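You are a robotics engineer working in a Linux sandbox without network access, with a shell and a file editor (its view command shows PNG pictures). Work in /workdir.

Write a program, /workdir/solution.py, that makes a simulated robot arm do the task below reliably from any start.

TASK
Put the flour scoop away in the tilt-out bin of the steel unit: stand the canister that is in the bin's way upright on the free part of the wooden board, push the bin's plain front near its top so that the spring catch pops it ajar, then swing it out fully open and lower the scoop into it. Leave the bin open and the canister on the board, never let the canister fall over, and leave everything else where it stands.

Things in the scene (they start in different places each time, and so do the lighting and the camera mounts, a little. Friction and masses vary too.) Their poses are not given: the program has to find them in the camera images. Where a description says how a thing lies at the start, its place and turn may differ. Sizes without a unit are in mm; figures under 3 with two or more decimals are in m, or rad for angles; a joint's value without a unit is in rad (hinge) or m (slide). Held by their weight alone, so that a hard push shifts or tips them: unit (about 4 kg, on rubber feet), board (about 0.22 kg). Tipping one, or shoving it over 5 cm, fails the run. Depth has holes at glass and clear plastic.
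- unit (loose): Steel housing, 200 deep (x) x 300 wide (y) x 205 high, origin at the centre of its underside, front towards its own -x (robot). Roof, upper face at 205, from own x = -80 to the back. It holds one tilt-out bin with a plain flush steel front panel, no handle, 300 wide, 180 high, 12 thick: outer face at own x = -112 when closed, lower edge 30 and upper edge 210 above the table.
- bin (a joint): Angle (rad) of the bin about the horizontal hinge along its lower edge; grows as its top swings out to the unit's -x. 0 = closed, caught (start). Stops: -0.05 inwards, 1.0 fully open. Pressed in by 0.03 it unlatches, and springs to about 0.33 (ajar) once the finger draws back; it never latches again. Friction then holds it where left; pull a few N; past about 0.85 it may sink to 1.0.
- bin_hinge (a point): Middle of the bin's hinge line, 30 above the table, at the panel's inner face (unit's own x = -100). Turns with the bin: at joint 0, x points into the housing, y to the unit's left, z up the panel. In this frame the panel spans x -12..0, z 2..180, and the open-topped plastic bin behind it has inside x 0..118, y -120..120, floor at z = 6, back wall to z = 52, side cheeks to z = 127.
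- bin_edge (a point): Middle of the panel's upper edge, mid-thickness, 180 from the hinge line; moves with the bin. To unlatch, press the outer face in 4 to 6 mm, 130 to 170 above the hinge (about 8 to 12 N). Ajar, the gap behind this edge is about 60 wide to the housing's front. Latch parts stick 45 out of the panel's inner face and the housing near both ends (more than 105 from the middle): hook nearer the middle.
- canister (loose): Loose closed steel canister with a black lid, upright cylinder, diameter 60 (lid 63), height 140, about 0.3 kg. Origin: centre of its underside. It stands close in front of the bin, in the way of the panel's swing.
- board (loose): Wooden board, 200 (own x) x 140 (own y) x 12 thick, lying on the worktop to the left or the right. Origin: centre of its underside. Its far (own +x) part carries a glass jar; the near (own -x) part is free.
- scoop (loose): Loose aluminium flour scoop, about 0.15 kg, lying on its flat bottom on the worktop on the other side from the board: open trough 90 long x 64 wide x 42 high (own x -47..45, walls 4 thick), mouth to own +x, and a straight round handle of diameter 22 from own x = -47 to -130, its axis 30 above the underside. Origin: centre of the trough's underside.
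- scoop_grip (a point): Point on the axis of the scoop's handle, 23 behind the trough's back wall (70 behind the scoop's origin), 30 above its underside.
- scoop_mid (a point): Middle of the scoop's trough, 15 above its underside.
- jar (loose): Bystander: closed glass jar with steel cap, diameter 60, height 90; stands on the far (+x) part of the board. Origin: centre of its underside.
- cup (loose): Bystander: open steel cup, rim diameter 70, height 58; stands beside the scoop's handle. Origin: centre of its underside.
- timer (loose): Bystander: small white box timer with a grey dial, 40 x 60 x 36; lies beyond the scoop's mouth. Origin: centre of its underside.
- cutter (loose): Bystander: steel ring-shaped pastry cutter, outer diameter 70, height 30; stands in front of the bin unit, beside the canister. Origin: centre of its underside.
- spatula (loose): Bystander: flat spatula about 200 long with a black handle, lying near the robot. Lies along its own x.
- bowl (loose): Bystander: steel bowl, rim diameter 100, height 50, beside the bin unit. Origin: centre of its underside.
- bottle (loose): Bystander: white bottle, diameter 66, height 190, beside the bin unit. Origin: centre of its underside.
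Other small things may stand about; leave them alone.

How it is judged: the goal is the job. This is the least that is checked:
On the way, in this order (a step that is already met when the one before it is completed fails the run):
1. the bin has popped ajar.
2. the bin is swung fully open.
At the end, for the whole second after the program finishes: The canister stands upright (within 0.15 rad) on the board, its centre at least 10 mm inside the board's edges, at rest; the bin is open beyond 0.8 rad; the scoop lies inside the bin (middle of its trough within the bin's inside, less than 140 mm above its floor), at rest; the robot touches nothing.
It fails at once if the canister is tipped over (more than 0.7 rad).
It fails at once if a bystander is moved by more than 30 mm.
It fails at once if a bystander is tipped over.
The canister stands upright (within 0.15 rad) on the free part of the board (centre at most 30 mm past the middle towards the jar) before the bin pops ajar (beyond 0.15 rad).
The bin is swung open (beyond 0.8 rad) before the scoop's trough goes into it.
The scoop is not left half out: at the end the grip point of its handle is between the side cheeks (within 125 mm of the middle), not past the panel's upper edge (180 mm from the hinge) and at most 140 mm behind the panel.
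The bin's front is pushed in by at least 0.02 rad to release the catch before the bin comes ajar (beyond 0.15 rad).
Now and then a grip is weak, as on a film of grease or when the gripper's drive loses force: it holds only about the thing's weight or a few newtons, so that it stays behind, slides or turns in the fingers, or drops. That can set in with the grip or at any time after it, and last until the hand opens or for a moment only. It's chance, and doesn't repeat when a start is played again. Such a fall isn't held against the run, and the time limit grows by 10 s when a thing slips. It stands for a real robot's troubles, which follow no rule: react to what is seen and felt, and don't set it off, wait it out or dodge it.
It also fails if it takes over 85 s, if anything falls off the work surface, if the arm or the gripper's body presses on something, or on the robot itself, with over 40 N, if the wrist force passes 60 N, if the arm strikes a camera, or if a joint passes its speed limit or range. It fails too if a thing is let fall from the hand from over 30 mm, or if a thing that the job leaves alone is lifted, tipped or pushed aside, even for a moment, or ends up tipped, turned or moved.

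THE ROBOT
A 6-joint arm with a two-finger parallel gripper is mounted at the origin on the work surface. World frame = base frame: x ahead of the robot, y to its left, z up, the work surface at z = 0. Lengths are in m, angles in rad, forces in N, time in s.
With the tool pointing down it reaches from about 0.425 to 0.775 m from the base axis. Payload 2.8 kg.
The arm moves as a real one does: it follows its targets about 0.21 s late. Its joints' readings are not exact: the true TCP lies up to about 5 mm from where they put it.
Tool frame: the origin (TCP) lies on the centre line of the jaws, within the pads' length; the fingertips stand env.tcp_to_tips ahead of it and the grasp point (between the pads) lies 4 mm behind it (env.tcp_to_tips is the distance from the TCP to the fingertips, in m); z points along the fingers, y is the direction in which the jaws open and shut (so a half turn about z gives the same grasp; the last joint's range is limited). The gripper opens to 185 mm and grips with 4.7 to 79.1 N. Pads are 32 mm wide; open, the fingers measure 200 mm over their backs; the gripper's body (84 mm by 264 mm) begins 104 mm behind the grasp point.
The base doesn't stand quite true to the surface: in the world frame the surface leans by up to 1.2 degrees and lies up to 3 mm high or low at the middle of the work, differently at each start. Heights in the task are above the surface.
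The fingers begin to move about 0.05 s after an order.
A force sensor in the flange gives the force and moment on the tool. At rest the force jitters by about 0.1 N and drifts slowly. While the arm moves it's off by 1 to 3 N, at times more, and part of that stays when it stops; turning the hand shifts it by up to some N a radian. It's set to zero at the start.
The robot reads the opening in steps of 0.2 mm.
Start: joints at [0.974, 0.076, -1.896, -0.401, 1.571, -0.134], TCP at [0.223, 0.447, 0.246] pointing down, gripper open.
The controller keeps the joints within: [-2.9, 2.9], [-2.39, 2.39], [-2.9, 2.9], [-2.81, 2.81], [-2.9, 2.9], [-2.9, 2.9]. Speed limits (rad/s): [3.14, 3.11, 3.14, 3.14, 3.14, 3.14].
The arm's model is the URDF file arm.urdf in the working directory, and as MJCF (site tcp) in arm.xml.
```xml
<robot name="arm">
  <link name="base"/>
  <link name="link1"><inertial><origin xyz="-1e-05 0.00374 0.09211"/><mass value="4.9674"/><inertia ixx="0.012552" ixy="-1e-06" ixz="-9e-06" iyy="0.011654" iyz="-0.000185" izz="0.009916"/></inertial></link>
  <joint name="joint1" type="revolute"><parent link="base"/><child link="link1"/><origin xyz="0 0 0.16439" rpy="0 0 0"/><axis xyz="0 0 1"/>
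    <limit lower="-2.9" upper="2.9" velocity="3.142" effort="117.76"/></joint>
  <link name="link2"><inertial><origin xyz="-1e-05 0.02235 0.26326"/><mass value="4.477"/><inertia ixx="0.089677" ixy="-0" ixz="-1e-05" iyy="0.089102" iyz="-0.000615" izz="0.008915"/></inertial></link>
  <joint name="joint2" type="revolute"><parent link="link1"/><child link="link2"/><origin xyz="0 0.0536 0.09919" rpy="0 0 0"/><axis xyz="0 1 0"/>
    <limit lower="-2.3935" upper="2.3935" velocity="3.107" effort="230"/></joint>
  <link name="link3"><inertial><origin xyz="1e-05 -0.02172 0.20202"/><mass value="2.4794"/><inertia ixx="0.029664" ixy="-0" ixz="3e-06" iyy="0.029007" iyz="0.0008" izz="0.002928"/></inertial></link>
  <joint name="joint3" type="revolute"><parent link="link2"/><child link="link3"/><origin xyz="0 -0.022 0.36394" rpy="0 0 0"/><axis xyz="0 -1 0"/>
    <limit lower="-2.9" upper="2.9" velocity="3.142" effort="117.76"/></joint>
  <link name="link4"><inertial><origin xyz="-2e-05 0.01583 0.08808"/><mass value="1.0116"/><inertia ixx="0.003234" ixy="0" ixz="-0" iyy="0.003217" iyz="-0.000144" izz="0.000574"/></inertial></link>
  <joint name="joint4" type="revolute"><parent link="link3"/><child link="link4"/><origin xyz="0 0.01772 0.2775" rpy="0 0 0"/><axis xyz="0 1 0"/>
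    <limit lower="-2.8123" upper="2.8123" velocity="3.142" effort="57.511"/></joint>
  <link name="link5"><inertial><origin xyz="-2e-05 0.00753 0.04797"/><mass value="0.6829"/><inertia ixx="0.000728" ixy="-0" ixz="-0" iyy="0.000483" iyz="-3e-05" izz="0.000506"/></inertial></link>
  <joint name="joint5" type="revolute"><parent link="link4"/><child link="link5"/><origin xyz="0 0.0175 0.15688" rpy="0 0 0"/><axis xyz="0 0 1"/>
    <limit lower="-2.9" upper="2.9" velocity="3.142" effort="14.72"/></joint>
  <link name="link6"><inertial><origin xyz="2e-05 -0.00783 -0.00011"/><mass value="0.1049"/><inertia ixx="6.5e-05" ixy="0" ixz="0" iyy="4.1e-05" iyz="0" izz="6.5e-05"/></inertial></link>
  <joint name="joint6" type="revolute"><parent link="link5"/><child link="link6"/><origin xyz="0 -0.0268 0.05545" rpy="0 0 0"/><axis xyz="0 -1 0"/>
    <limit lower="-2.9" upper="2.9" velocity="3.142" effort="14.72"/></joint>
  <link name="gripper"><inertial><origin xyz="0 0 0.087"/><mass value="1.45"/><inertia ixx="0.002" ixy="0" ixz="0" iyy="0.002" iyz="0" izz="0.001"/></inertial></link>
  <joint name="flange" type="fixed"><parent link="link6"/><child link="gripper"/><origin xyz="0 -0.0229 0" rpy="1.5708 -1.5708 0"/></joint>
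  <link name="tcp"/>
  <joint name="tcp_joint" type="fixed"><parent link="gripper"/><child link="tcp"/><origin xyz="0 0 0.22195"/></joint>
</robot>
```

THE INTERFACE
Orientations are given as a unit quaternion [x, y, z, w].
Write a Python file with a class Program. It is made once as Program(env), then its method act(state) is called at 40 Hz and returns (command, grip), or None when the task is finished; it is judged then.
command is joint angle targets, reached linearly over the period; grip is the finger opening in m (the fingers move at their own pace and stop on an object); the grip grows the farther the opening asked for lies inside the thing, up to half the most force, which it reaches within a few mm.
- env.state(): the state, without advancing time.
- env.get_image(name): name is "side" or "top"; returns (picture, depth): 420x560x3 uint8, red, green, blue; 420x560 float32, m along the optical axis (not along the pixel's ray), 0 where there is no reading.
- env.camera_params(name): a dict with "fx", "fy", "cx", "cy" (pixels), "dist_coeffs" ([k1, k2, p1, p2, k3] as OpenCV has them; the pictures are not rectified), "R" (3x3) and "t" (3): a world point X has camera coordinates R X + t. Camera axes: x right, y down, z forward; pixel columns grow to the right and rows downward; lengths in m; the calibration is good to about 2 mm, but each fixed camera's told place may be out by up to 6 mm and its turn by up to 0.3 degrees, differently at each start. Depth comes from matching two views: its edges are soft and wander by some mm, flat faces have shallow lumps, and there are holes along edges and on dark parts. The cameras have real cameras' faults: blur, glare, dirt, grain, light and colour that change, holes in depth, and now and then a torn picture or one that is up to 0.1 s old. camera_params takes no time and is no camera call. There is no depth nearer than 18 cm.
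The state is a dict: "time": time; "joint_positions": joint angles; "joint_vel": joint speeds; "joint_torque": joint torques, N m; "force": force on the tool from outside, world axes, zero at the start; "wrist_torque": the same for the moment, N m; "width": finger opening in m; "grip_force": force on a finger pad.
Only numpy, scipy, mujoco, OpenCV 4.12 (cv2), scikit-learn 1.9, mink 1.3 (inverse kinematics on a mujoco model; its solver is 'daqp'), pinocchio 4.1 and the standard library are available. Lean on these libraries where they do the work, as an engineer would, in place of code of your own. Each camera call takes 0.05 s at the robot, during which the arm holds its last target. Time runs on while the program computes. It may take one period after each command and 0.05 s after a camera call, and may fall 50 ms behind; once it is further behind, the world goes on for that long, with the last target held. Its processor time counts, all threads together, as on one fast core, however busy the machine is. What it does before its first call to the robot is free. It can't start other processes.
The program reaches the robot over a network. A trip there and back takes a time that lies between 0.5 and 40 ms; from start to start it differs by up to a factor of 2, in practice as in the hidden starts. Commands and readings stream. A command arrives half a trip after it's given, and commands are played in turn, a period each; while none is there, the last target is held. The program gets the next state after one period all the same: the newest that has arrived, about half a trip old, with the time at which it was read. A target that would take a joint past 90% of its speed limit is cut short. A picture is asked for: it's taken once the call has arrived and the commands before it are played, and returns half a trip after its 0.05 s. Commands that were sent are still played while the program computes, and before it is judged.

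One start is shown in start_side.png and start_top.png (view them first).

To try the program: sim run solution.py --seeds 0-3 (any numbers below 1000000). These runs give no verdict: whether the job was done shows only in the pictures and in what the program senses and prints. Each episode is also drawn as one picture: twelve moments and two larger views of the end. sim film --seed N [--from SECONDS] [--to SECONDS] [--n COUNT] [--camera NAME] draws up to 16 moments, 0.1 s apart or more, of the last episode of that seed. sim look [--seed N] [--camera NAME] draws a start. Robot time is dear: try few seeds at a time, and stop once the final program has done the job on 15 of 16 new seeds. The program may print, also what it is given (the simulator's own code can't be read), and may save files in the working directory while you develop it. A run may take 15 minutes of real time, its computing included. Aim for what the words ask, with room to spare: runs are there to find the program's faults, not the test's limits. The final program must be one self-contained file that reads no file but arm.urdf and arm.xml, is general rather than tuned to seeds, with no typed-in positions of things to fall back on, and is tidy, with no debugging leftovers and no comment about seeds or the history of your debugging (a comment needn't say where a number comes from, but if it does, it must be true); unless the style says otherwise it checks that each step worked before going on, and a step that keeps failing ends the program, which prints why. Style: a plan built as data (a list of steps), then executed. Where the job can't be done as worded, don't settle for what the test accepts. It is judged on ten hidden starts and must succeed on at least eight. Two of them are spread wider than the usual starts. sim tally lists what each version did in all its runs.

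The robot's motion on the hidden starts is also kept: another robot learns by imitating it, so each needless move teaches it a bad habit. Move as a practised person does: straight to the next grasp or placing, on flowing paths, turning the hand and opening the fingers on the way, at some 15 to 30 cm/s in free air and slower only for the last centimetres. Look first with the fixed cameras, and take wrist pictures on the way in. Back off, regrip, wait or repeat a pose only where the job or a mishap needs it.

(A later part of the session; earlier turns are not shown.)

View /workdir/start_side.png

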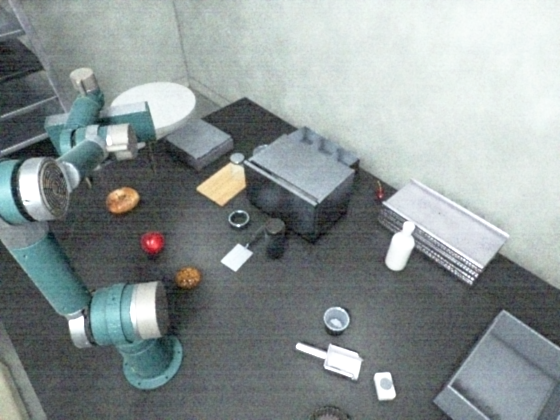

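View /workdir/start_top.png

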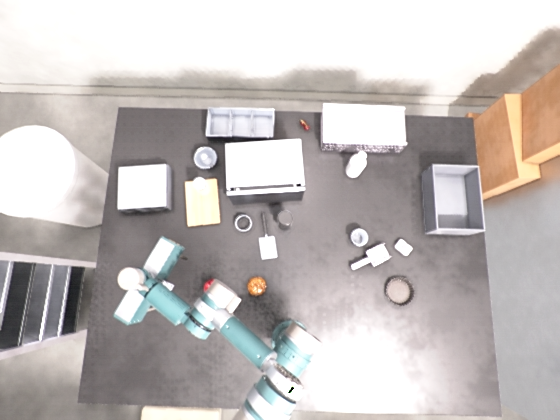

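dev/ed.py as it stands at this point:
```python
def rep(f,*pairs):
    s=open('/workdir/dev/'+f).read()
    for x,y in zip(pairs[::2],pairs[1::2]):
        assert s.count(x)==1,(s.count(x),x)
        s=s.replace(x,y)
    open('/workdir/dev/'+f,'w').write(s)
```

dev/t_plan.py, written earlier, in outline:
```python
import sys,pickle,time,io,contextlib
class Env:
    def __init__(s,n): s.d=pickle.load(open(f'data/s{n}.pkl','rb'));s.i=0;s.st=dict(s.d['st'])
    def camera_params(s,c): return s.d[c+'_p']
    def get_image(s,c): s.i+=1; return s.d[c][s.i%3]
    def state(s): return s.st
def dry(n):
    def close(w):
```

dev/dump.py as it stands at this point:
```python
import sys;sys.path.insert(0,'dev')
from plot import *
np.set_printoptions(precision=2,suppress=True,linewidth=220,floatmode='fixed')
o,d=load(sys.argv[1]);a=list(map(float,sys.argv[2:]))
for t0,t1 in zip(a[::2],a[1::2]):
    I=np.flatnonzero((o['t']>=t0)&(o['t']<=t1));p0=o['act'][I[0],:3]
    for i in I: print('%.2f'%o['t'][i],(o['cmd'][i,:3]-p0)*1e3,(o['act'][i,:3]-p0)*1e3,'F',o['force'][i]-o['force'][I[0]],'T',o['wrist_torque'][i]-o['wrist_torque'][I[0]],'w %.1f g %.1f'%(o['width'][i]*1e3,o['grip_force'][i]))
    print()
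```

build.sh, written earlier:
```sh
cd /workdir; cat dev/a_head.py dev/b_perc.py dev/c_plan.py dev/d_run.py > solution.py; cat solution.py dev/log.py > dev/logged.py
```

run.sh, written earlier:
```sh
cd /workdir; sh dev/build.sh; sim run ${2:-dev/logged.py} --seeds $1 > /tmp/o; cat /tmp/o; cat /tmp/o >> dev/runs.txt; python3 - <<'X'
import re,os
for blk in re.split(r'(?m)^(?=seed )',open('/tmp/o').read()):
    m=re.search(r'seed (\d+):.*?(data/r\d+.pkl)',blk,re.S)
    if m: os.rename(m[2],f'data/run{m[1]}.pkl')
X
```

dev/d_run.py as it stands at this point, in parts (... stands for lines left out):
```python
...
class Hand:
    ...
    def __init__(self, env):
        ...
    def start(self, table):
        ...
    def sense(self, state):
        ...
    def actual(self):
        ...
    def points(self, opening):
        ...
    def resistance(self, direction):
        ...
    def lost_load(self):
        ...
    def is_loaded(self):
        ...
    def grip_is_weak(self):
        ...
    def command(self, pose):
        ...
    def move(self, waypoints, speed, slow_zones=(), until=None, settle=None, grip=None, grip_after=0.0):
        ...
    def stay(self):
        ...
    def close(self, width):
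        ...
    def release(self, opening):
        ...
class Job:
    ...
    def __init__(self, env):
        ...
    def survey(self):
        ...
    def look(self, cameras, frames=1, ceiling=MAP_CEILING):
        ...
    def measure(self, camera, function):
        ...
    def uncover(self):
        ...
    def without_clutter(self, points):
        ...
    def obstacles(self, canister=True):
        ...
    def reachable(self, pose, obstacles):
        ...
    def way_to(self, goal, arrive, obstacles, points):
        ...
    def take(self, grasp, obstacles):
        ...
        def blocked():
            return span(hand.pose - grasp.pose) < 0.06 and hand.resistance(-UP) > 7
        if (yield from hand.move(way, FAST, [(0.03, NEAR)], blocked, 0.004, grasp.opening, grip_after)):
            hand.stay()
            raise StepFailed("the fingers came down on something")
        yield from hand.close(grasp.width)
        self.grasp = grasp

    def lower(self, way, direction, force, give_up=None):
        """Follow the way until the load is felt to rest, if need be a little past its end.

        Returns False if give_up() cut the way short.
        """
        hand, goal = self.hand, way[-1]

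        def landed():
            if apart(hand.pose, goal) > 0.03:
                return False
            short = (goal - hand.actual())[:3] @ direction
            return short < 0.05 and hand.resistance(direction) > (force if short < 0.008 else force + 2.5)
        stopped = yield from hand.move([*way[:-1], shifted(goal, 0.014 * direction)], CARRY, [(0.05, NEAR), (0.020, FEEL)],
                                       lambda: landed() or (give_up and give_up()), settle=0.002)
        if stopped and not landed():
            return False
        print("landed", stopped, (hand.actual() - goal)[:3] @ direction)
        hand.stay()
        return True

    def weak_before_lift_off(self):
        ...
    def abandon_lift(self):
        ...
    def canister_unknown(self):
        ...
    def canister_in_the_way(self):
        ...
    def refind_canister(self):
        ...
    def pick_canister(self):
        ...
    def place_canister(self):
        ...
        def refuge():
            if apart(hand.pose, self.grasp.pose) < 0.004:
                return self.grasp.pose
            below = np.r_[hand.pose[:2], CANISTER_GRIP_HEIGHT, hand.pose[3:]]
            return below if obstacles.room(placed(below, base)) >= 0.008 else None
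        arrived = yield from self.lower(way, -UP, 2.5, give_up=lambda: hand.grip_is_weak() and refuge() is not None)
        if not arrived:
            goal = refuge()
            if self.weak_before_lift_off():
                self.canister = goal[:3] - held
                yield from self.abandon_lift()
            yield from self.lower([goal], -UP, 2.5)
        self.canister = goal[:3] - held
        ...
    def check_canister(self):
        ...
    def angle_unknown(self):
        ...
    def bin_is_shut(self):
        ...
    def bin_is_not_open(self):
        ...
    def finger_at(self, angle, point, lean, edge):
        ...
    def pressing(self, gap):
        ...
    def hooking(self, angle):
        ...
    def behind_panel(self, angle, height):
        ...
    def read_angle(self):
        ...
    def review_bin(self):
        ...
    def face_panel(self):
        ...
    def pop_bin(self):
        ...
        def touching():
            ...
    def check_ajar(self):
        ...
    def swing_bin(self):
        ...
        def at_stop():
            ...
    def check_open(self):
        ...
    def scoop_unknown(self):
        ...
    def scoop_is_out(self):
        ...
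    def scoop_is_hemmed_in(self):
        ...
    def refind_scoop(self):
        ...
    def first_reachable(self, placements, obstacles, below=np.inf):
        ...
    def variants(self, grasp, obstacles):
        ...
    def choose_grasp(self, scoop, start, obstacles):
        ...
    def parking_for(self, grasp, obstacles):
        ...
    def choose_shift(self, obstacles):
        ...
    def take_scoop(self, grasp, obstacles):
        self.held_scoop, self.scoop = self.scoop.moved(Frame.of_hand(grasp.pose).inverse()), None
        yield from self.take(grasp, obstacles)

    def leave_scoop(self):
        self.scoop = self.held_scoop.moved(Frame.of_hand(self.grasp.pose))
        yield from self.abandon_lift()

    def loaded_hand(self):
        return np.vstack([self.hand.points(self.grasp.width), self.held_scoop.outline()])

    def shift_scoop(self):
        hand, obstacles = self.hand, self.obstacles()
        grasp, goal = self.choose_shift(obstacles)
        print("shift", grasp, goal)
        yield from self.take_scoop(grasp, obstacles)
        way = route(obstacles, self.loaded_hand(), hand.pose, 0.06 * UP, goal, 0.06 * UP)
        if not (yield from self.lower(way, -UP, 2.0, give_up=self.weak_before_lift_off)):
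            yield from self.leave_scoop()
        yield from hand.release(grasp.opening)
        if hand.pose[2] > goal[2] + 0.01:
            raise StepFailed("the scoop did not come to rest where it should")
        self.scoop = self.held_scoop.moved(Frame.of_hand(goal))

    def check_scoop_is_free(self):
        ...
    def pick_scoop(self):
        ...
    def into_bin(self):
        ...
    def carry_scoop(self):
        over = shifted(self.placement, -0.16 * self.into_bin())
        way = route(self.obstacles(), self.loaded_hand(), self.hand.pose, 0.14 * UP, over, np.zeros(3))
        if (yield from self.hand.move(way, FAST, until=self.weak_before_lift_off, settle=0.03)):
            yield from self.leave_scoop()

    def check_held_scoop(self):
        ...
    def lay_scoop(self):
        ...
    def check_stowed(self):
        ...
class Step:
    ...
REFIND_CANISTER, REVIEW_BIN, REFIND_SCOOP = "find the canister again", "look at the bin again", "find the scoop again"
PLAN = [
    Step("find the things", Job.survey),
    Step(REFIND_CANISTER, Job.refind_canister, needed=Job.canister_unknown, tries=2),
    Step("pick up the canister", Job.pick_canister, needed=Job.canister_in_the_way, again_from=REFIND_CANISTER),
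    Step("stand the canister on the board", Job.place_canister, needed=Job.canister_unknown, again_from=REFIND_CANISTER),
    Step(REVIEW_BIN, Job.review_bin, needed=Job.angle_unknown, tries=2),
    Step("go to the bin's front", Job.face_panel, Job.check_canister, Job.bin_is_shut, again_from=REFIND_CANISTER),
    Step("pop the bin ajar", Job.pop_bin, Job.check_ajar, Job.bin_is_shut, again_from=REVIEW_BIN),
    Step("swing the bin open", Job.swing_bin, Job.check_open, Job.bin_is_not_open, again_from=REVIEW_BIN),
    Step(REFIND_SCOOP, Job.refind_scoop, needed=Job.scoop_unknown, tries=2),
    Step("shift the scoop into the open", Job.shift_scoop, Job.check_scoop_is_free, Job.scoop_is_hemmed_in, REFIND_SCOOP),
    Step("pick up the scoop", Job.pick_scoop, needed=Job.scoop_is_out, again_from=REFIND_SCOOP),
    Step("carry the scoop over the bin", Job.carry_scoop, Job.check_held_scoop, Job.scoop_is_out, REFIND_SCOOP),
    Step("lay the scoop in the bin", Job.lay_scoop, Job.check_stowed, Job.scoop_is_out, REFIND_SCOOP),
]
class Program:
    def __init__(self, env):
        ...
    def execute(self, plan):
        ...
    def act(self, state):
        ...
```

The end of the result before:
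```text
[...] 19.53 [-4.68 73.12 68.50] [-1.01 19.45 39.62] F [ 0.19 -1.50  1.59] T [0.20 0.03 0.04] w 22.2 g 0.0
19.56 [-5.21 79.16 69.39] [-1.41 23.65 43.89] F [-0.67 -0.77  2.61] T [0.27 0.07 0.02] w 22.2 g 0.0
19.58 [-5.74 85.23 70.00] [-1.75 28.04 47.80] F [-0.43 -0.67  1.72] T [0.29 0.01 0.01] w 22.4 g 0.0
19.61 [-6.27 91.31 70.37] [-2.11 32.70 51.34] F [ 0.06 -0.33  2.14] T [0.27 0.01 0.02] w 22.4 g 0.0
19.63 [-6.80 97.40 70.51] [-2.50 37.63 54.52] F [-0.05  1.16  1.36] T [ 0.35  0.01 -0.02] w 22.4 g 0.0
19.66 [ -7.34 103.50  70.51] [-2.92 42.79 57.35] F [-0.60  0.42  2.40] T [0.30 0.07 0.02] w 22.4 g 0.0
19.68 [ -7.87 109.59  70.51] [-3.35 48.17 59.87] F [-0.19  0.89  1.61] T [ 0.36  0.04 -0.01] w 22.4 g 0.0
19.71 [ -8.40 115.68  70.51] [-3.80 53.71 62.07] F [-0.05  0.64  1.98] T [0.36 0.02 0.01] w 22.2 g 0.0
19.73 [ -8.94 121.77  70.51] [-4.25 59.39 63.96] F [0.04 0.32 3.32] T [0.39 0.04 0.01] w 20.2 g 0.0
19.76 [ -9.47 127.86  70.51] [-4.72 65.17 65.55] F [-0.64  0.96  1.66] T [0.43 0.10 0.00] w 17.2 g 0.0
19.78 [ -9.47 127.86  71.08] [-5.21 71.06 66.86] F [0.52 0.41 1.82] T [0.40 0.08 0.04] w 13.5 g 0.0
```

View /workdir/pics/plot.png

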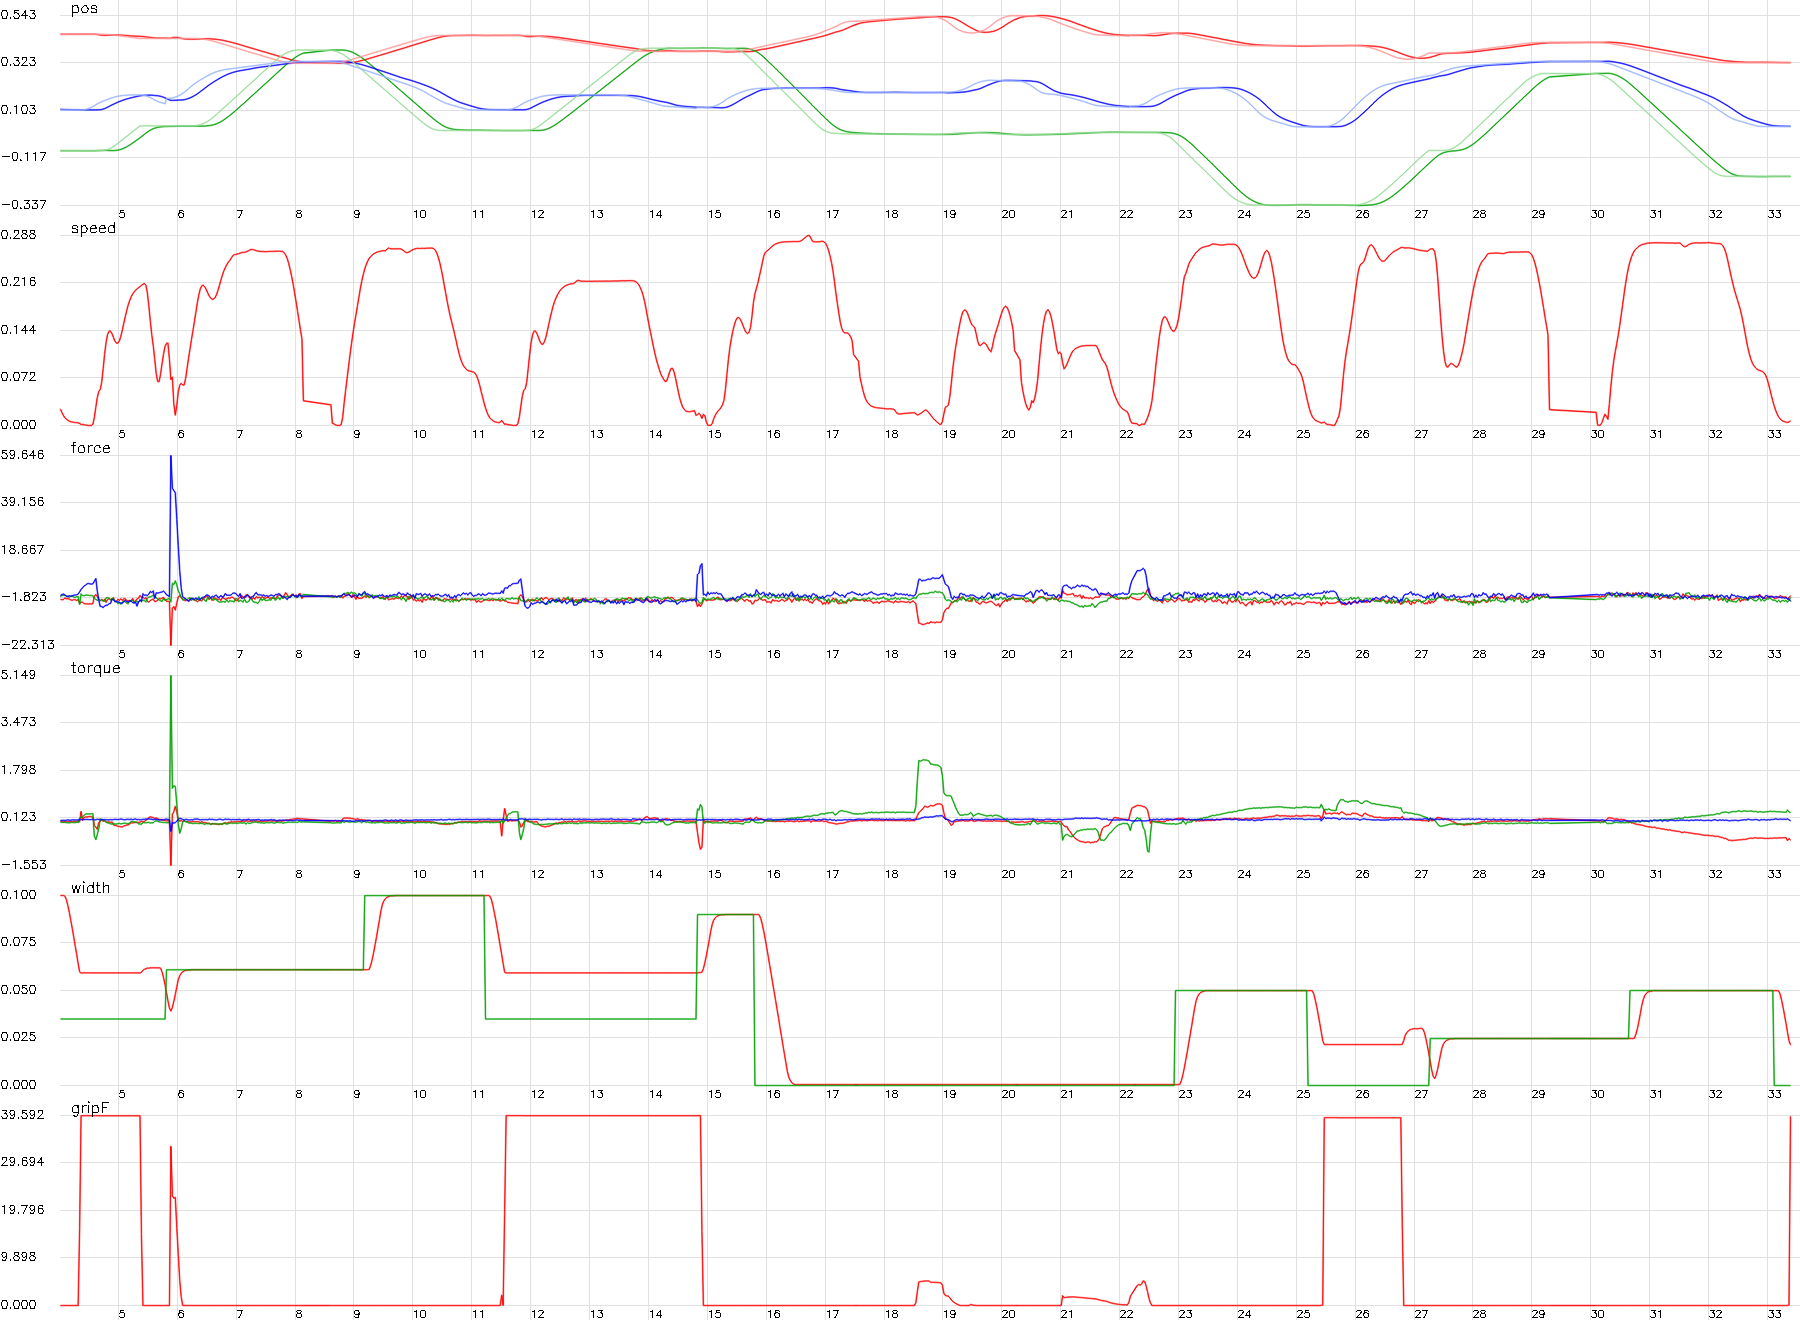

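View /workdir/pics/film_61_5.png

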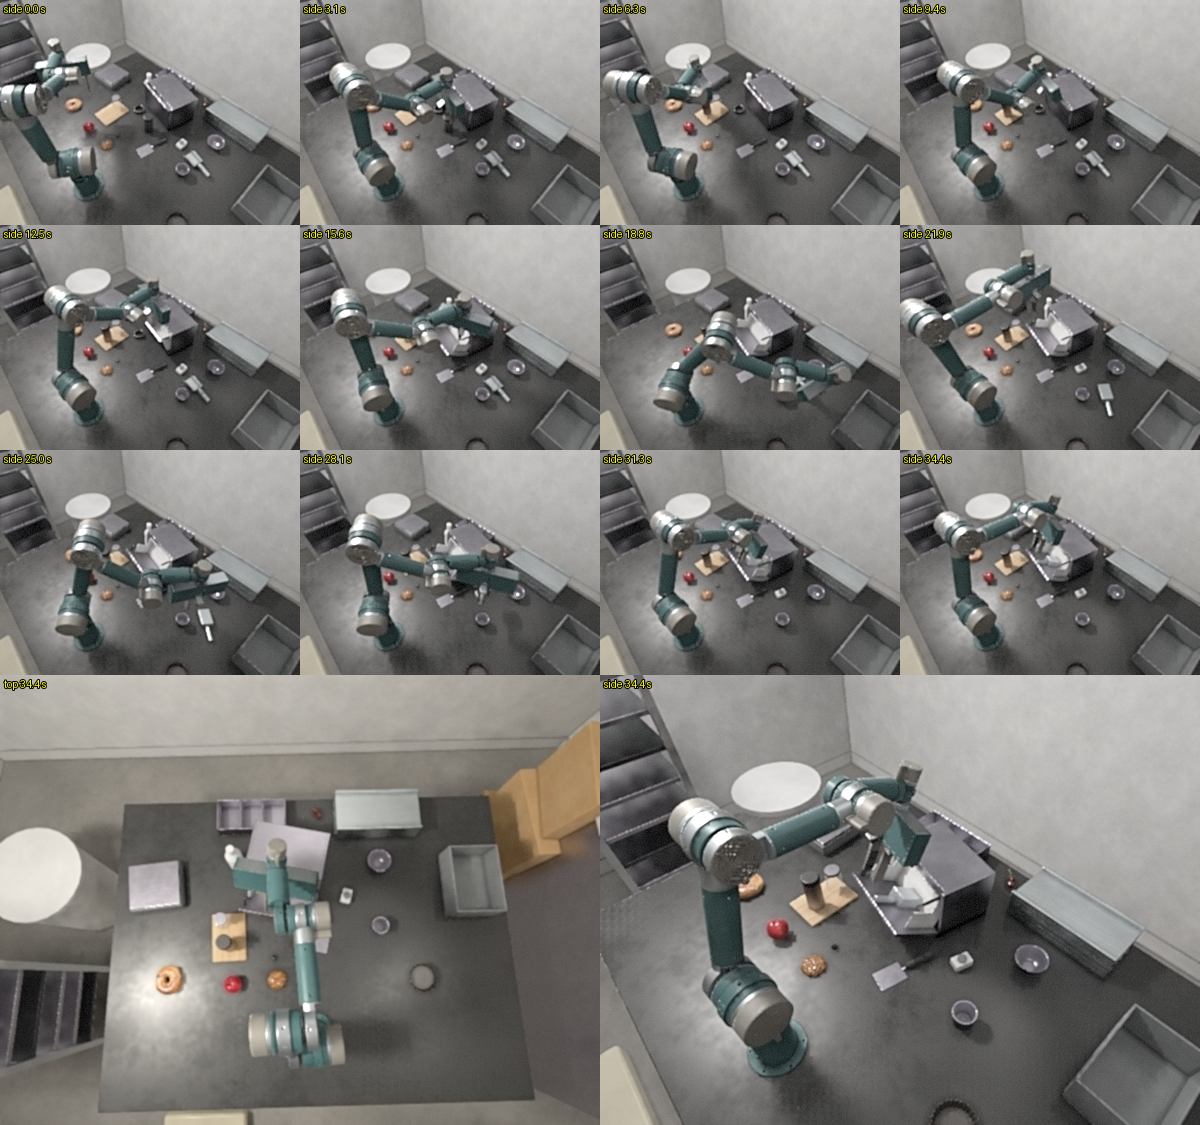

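```bash
cd /workdir; python3 - <<'E'
import sys;sys.path.insert(0,'dev')
from ed import rep
rep('d_run.py','def lower(self, way, direction, force, give_up=None):','def lower(self, way, direction, force, speed=CARRY, give_up=None):',
'shifted(goal, 0.014 * direction)], CARRY,','shifted(goal, 0.014 * direction)], speed,',
'''            yield from self.lower([goal], -UP, 2.5)
''','''            yield from self.lower([goal], -UP, 2.5, speed=0.04)  # slowly: it may fall out and stand under the fingers
''',
'''    def loaded_hand(self):
        return np.vstack([self.hand.points(self.grasp.width), self.held_scoop.outline()])
''','''    def way_with_scoop(self, rise, goal, arrive, obstacles):
        """A route for the held scoop, which is first drawn out if it lies under the open panel."""
        hand = self.hand
        points = np.vstack([hand.points(self.grasp.width), self.held_scoop.outline()])
        way = []
        if obstacles.room(placed(shifted(hand.pose, 0.05 * UP), points)) < 0:
            distance, heading = lattice(np.arange(0.03, 0.2, 0.02), np.arange(0, 2 * np.pi, np.pi / 8)).T
            steps = np.zeros((len(distance), 6))
            steps[:, :2] = np.c_[np.cos(heading), np.sin(heading)] * distance[:, None]
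            start, clutter = shifted(hand.pose, 0.008 * UP), Obstacles(self.clutter)
            for step in steps[obstacles.room(placed(start + steps, points)) >= 0.016]:
                passing = start + np.linspace(0.1, 1, 10)[:, None] * step
                if (clutter.room(placed(passing, points)).min() >= 0.004 and obstacles.room(placed(passing, BODY_POINTS)).min() > 0
                        and hand.kinematics.reachable(start + step, obstacles) is not None):
                    way = [start, start + step]
                    break
        return way + route(obstacles, points, (way or [hand.pose])[-1], rise * UP, goal, arrive)
''',
'way = route(obstacles, self.loaded_hand(), hand.pose, 0.06 * UP, goal, 0.06 * UP)','way = self.way_with_scoop(0.06, goal, 0.06 * UP, obstacles)',
'way = route(self.obstacles(), self.loaded_hand(), self.hand.pose, 0.14 * UP, over, np.zeros(3))','way = self.way_with_scoop(0.14, over, np.zeros(3), self.obstacles())')
E
sh dev/build.sh
cat > dev/t_drop.py <<'E'
# plan from many random drop places of the scoop
import sys;sys.path.insert(0,'dev')
from t_plan import *
import t_plan as T
rng=np.random.default_rng(0);res=Counter()
for n in range(0,48,2):
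    e=Env(n);j=Job(e);j.hand.sense(e.state());list(j.survey())
    j.angle=1;j.canister=Frame.at(j.board).outer([-.042,0,.012]);o=j.obstacles();s0=j.scoop;cl=Obstacles(j.clutter)
    for k in range(8):
        while 1:
            f=rng.random();c=(1-f)*s0.frame.origin+f*Frame.at(j.unit).outer([-.23,0,0])+rng.normal(0,.04,3)*[1,1,0]
            s=Scoop(Frame.at([*c[:2],rng.uniform(-3.14,3.14)]),rng.choice([0,0,0,1,2,3]))
            own=Frame.at(j.unit).own(s.outline())
            if cl.room(s.outline())>=0 and box_distance(own[:,:2],[-.14,-.15],[.1,.15]).min()>0:break
        j.scoop=s;j.hand.pose=np.r_[.35,.35,.33,0,0,0];j.hand.grip=.02;t=time.process_time()
        try:
            if j.scoop_is_hemmed_in():
                g,goal=j.choose_shift(o);tag='shift';arr=.06*UP
            else: g,goal,tag,arr=j.grasp,shifted(j.placement,-.16*j.into_bin()),'direct',np.zeros(3)
            j.way_to(g.pose,.08*UP,o,j.hand.points(g.opening))
            j.grasp=g;j.hand.pose=g.pose;j.held_scoop=s.moved(Frame.of_hand(g.pose).inverse())
            w=j.way_with_scoop(.1,goal,arr,o)
            if w[0][2]-g.pose[2]<.01:tag+='+draw'
        except StepFailed as ex: tag=str(ex)+(' under' if o.room(s.frame.outer([[-.08,0,.05]]))<0.012 else '')
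        res[tag]+=1
        if time.process_time()-t>1:print('slow',tag,time.process_time()-t)
print(res)
E
OMP_NUM_THREADS=1 OPENBLAS_NUM_THREADS=1 python3 dev/t_drop.py
cat > dev/inject.txt <<'E'
{7:[(0.060,1.0,0.45,0.0601),(0.022,1.0,0.5,0.0220)], 9:[(0.060,0.9,0.35,0.062),(0.022,1.2,0.35,0.03)], 22:[(0.022,0.5,0.35,0.0220)]}
E
cat dev/logged.py dev/inject.py > dev/x.py; sh dev/run.sh 7,9,22 dev/x.py
```

```text
Counter({'direct': 57, 'there is no room to take hold of the scoop under': 38, 'there is no room to take hold of the scoop': 37, 'shift': 24, 'direct+draw': 21, 'there is no clear way': 9, 'shift+draw': 4, 'there is no clear way under': 2})
seed 7: ran (12.49 s, 0.47 s of it while the program computed)
  peaks (forces smoothed over 0.04 s; joint_speed as a share of its limit): {'wrist_N': 5.46, 'joint_speed': 0.24}
  printed:
    0.07 find the things
    0.07 pick up the canister
    4.12 stand the canister on the board
    Failed to stand the canister on the board: it slipped out of the fingers. Trying again.
    5.72 find the canister again
    Failed to find the canister again: the canister is not standing anywhere in view. Trying again.
    8.38 find the canister again
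    Stopped: could not find the canister again: the canister is not standing anywhere in view.
    data/r1799222648039517596.pkl
seed 9: ran (12.46 s, 0.4 s of it while the program computed)
  peaks (forces smoothed over 0.04 s; joint_speed as a share of its limit): {'wrist_N': 5.19, 'joint_speed': 0.25}
  printed:
    0.04 find the things
    0.04 pick up the canister
    4.33 stand the canister on the board
    Failed to stand the canister on the board: it slipped out of the fingers. Trying again.
    5.76 find the canister again
    Failed to find the canister again: the canister is not standing anywhere in view. Trying again.
    8.37 find the canister again
    Stopped: could not find the canister again: the canister is not standing anywhere in view.
    data/r1799222647278945012.pkl
seed 22: ran (32.42 s, 0.76 s of it while the program computed)
  peaks (forces smoothed over 0.04 s; joint_speed as a share of its limit): {'wrist_N': 11.67, 'joint_speed': 0.3}
  printed:
    0.07 find the things
    0.07 pick up the canister
    3.75 stand the canister on the board
    landed True -7.26702892803327e-05
    6.78 go to the bin's front
    8.89 pop the bin ajar
    panel 0.005294139737443641
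    angle 0.3630905362953312
    11.73 swing the bin open
    stop True 0.0017559571150357845
    angle 0.9833657191637232
    13.88 pick up the scoop
    grasp Grasp(pose=array([ 0.5054, -0.3699,  0.0272, -0.5182,  0.    ,  0.384 ]), width=0.022, opening=0.05, cost=np.float64(0.0)) [ 0.4694  0.1282  0.1274 -0.0542  0.     -0.1868]
    17.83 carry the scoop over the bin
    Failed to carry the scoop over the bin: it slipped out of the fingers. Trying again.
    18.86 find the scoop again
    contents 0 0
    match -inf None
    match 0.76259935 (array([ 0.5402, -0.4146,  0.    ]), 0)
    match -inf None
    21.54 pick up the scoop
    grasp Grasp(pose=array([ 0.5007, -0.3463,  0.0272, -1.0466, -0.    ,  0.384 ]), width=0.022, opening=0.05, cost=np.float64(0.0)) [ 0.4694  0.1282  0.1274 -0.0542 -0.     -0.1868]
    25.24 carry the scoop over the bin
    held 179 1 114.0 116.0
    28.23 lay the scoop in the bin
    landed True 0.00020291006977618894
    contents 215 0
    Done: the canister is on the board and the scoop lies in the open bin.
    data/r1799222648257523662.pkl
seed 7 drawn, picture: /workdir/pics/film_64_7.png
seed 9 drawn, picture: /workdir/pics/film_64_9.png
seed 22 drawn, picture: /workdir/pics/film_64_22.png
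3 run
```

```bash
cd /workdir; sim film --seed 7 --from 5.0 --to 6.3 --n 12; sim film --seed 9 --from 5.2 --to 6.4 --n 12; python3 dev/dump.py 7 5.1 5.8 | cut -c1-150;  python3 dev/dump.py 9 5.3 5.8 | cut -c1-150
```

View /workdir/pics/film_64_7.png

View /workdir/pics/film_64_9.png

```text
picture: /workdir/pics/part_1_7.png
picture: /workdir/pics/part_2_9.png
5.10 [-20.18 -48.70   2.54] [0.00 0.00 0.00] F [0.00 0.00 0.00] T [0.00 0.00 0.00] w 59.1 g 39.5
5.12 [-22.11 -53.85   2.54] [-1.98 -5.04  0.45] F [ 0.10 -0.56  0.05] T [ 0.01  0.00 -0.01] w 59.1 g 39.5
5.15 [-24.05 -59.00   2.54] [ -3.95 -10.12   0.82] F [ 0.49 -2.15 -0.69] T [-0.02  0.00 -0.01] w 59.1 g 39.5
5.17 [-25.98 -64.15   2.54] [ -5.91 -15.22   1.14] F [ 0.51 -2.46 -0.88] T [-0.01  0.00 -0.00] w 59.1 g 39.5
5.20 [-27.91 -69.30   2.54] [ -7.86 -20.34   1.40] F [-0.33 -1.81 -0.42] T [-0.07  0.02 -0.00] w 59.5 g 7.8
5.22 [-27.91 -69.30   1.96] [ -9.80 -25.48   1.62] F [-0.37 -1.56 -0.24] T [-0.03  0.02 -0.01] w 59.8 g 2.5
5.25 [-27.91 -69.30   1.24] [-11.75 -30.62   1.78] F [ 0.43 -2.09  1.18] T [-0.03  0.02 -0.00] w 60.0 g 0.7
5.28 [-27.91 -69.30   0.27] [-13.67 -35.77   1.95] F [-0.02 -1.80  1.97] T [-0.01 -0.01  0.00] w 60.0 g 0.1
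5.30 [-27.91 -69.30  -0.73] [-15.60 -40.91   2.09] F [-0.81 -2.79  1.39] T [-0.08  0.00  0.00] w 60.0 g 0.1
5.33 [-27.91 -69.30  -1.73] [-17.49 -45.79   2.17] F [-0.65 -2.91  1.90] T [-0.15  0.01 -0.01] w 60.1 g 0.0
5.35 [-27.91 -69.30  -2.73] [-19.28 -50.18   2.13] F [-0.56 -4.01  2.26] T [-0.17  0.01 -0.01] w 60.1 g 0.0
5.38 [-27.91 -69.30  -3.73] [-20.98 -53.93   1.89] F [-0.41 -3.58  2.47] T [-0.17  0.02 -0.01] w 60.1 g 0.0
5.40 [-27.91 -69.30  -4.73] [-22.54 -57.03   1.45] F [-0.08 -2.92  1.79] T [-0.17  0.04 -0.01] w 60.1 g 0.0
5.42 [-27.91 -69.30  -5.73] [-23.79 -59.56   0.94] F [-0.40 -2.29  1.41] T [-0.15  0.06 -0.00] w 60.1 g 0.0
5.45 [-27.91 -69.30  -6.73] [-24.67 -61.56   0.42] F [ 0.38 -1.89  1.86] T [-0.12 -0.01 -0.00] w 60.1 g 0.0
5.47 [-27.91 -69.30  -7.73] [-25.34 -63.15   0.00] F [-0.06 -1.20  1.60] T [-0.09  0.02  0.00] w 60.1 g 0.0
5.50 [-27.91 -69.30  -8.73] [-25.82 -64.43  -0.31] F [-0.98 -1.77  1.54] T [-0.09  0.04 -0.00] w 60.1 g 0.0
5.53 [-27.91 -69.30  -9.73] [-26.16 -65.42  -0.57] F [-0.42 -1.12  2.16] T [-0.06  0.02 -0.00] w 60.1 g 0.0
5.55 [-27.91 -69.30 -10.73] [-26.34 -66.20  -0.84] F [-0.87 -1.30  2.46] T [-0.07  0.03  0.00] w 60.1 g 0.0
5.58 [-27.91 -69.30 -11.73] [-26.47 -66.79  -1.27] F [-1.01 -1.06  2.52] T [-0.03  0.01 -0.00] w 60.1 g 0.0
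5.60 [-27.91 -69.30 -12.73] [-26.58 -67.25  -1.90] F [-0.76 -1.53  2.31] T [-0.05  0.02  0.00] w 60.1 g 0.0
5.62 [-27.91 -69.30 -13.73] [-26.70 -67.58  -2.72] F [-0.21 -2.06  2.53] T [-0.05 -0.01 -0.01] w 60.1 g 0.0
5.65 [-27.91 -69.30 -14.73] [-26.84 -67.83  -3.71] F [-0.09 -2.32  2.64] T [-0.03 -0.01 -0.02] w 59.5 g 0.0
5.67 [-27.91 -69.30 -15.73] [-26.98 -68.01  -4.81] F [ 0.37 -2.28  2.62] T [-0.04 -0.03 -0.01] w 57.1 g 0.0
5.70 [-27.91 -69.30 -16.73] [-27.12 -68.15  -5.98] F [ 0.63 -1.95  2.31] T [-0.03 -0.02 -0.02] w 53.8 g 0.0
5.72 [-27.91 -69.30  -6.60] [-27.26 -68.26  -7.19] F [-0.36 -1.67  2.92] T [-0.03 -0.02 -0.01] w 49.9 g 0.0
5.75 [-27.91 -69.30  -5.84] [-27.38 -68.35  -8.39] F [-0.10 -1.63  3.43] T [-0.02 -0.04 -0.01] w 45.6 g 0.0
5.78 [-27.91 -69.30  -4.57] [-27.48 -68.43  -9.59] F [-0.26 -1.11  2.98] T [-0.02 -0.02 -0.01] w 41.4 g 0.0
5.80 [-27.91 -69.30  -2.84] [-27.66 -68.47 -10.78] F [ 0.23 -1.63  2.43] T [-0.04 -0.08 -0.01] w 41.1 g 0.0

5.31 [-9.20 55.42  4.17] [0.00 0.00 0.00] F [0.00 0.00 0.00] T [0.00 0.00 0.00] w 59.1 g 24.6
5.33 [-9.20 55.42  3.58] [-0.36  5.16  1.04] F [-0.33 -0.22  1.65] T [0.03 0.03 0.01] w 59.3 g 2.3
5.36 [-9.20 55.42  2.87] [-0.80 10.38  1.93] F [0.76 0.66 4.68] T [ 0.05  0.03 -0.00] w 60.5 g 0.0
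5.38 [-9.20 55.42  1.90] [-1.36 15.64  2.61] F [-0.11 -0.01  3.78] T [0.03 0.04 0.00] w 61.1 g 0.0
5.41 [-9.20 55.42  0.90] [-2.07 20.96  3.09] F [0.26 0.79 5.00] T [0.07 0.05 0.01] w 61.5 g 0.0
5.43 [-9.20 55.42 -0.10] [-2.84 26.15  3.40] F [-0.71  1.22  4.09] T [0.13 0.08 0.01] w 61.6 g 0.0
5.46 [-9.20 55.42 -1.10] [-3.60 31.02  3.58] F [-0.28  1.10  3.97] T [0.20 0.07 0.02] w 61.8 g 0.0
5.48 [-9.20 55.42 -2.10] [-4.30 35.28  3.62] F [-1.60  1.86  4.23] T [0.20 0.05 0.01] w 62.0 g 0.0
5.51 [-9.20 55.42 -3.10] [-5.08 38.90  3.40] F [-1.68  1.78  4.72] T [0.18 0.04 0.03] w 62.0 g 0.0
5.53 [-9.20 55.42 -4.10] [-5.94 41.93  2.90] F [-1.37  1.62  5.43] T [0.18 0.05 0.02] w 62.0 g 0.0
5.56 [-9.20 55.42 -5.10] [-6.91 44.47  2.12] F [-0.70  1.93  4.53] T [0.17 0.03 0.01] w 62.0 g 0.0
5.58 [-9.20 55.42 -6.10] [-7.84 46.54  1.31] F [-1.29  2.37  3.87] T [ 0.16  0.11 -0.00] w 62.0 g 0.0
5.61 [-9.20 55.42 -7.10] [-8.38 48.18  0.80] F [-1.69  2.06  3.66] T [0.14 0.08 0.01] w 62.0 g 0.0
5.63 [-9.20 55.42 -8.10] [-8.62 49.46  0.49] F [-1.70  1.46  4.77] T [0.12 0.10 0.01] w 62.0 g 0.0
5.66 [-9.20 55.42 -9.10] [-8.68 50.48  0.21] F [-1.24  0.75  4.60] T [ 0.11  0.09 -0.00] w 61.8 g 0.0
5.68 [ -9.20  55.42 -10.10] [-8.66 51.28 -0.20] F [-0.32  0.46  4.38] T [ 0.08  0.07 -0.01] w 59.8 g 0.0
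5.71 [ -9.20  55.42 -11.10] [-8.66 51.93 -0.79] F [-0.49  0.31  4.26] T [ 0.08  0.07 -0.01] w 56.8 g 0.0
5.73 [ -9.20  55.42 -12.10] [-8.67 52.44 -1.55] F [-0.33  0.00  4.38] T [ 0.07  0.06 -0.00] w 53.1 g 0.0
5.76 [-9.20 55.42 -1.87] [-8.71 52.87 -2.46] F [0.00 0.90 4.68] T [ 0.07  0.06 -0.00] w 48.9 g 0.0
5.78 [-9.20 55.42 -1.11] [-8.78 53.21 -3.49] F [-0.45  0.39  4.64] T [0.07 0.07 0.00] w 44.6 g 0.0
```

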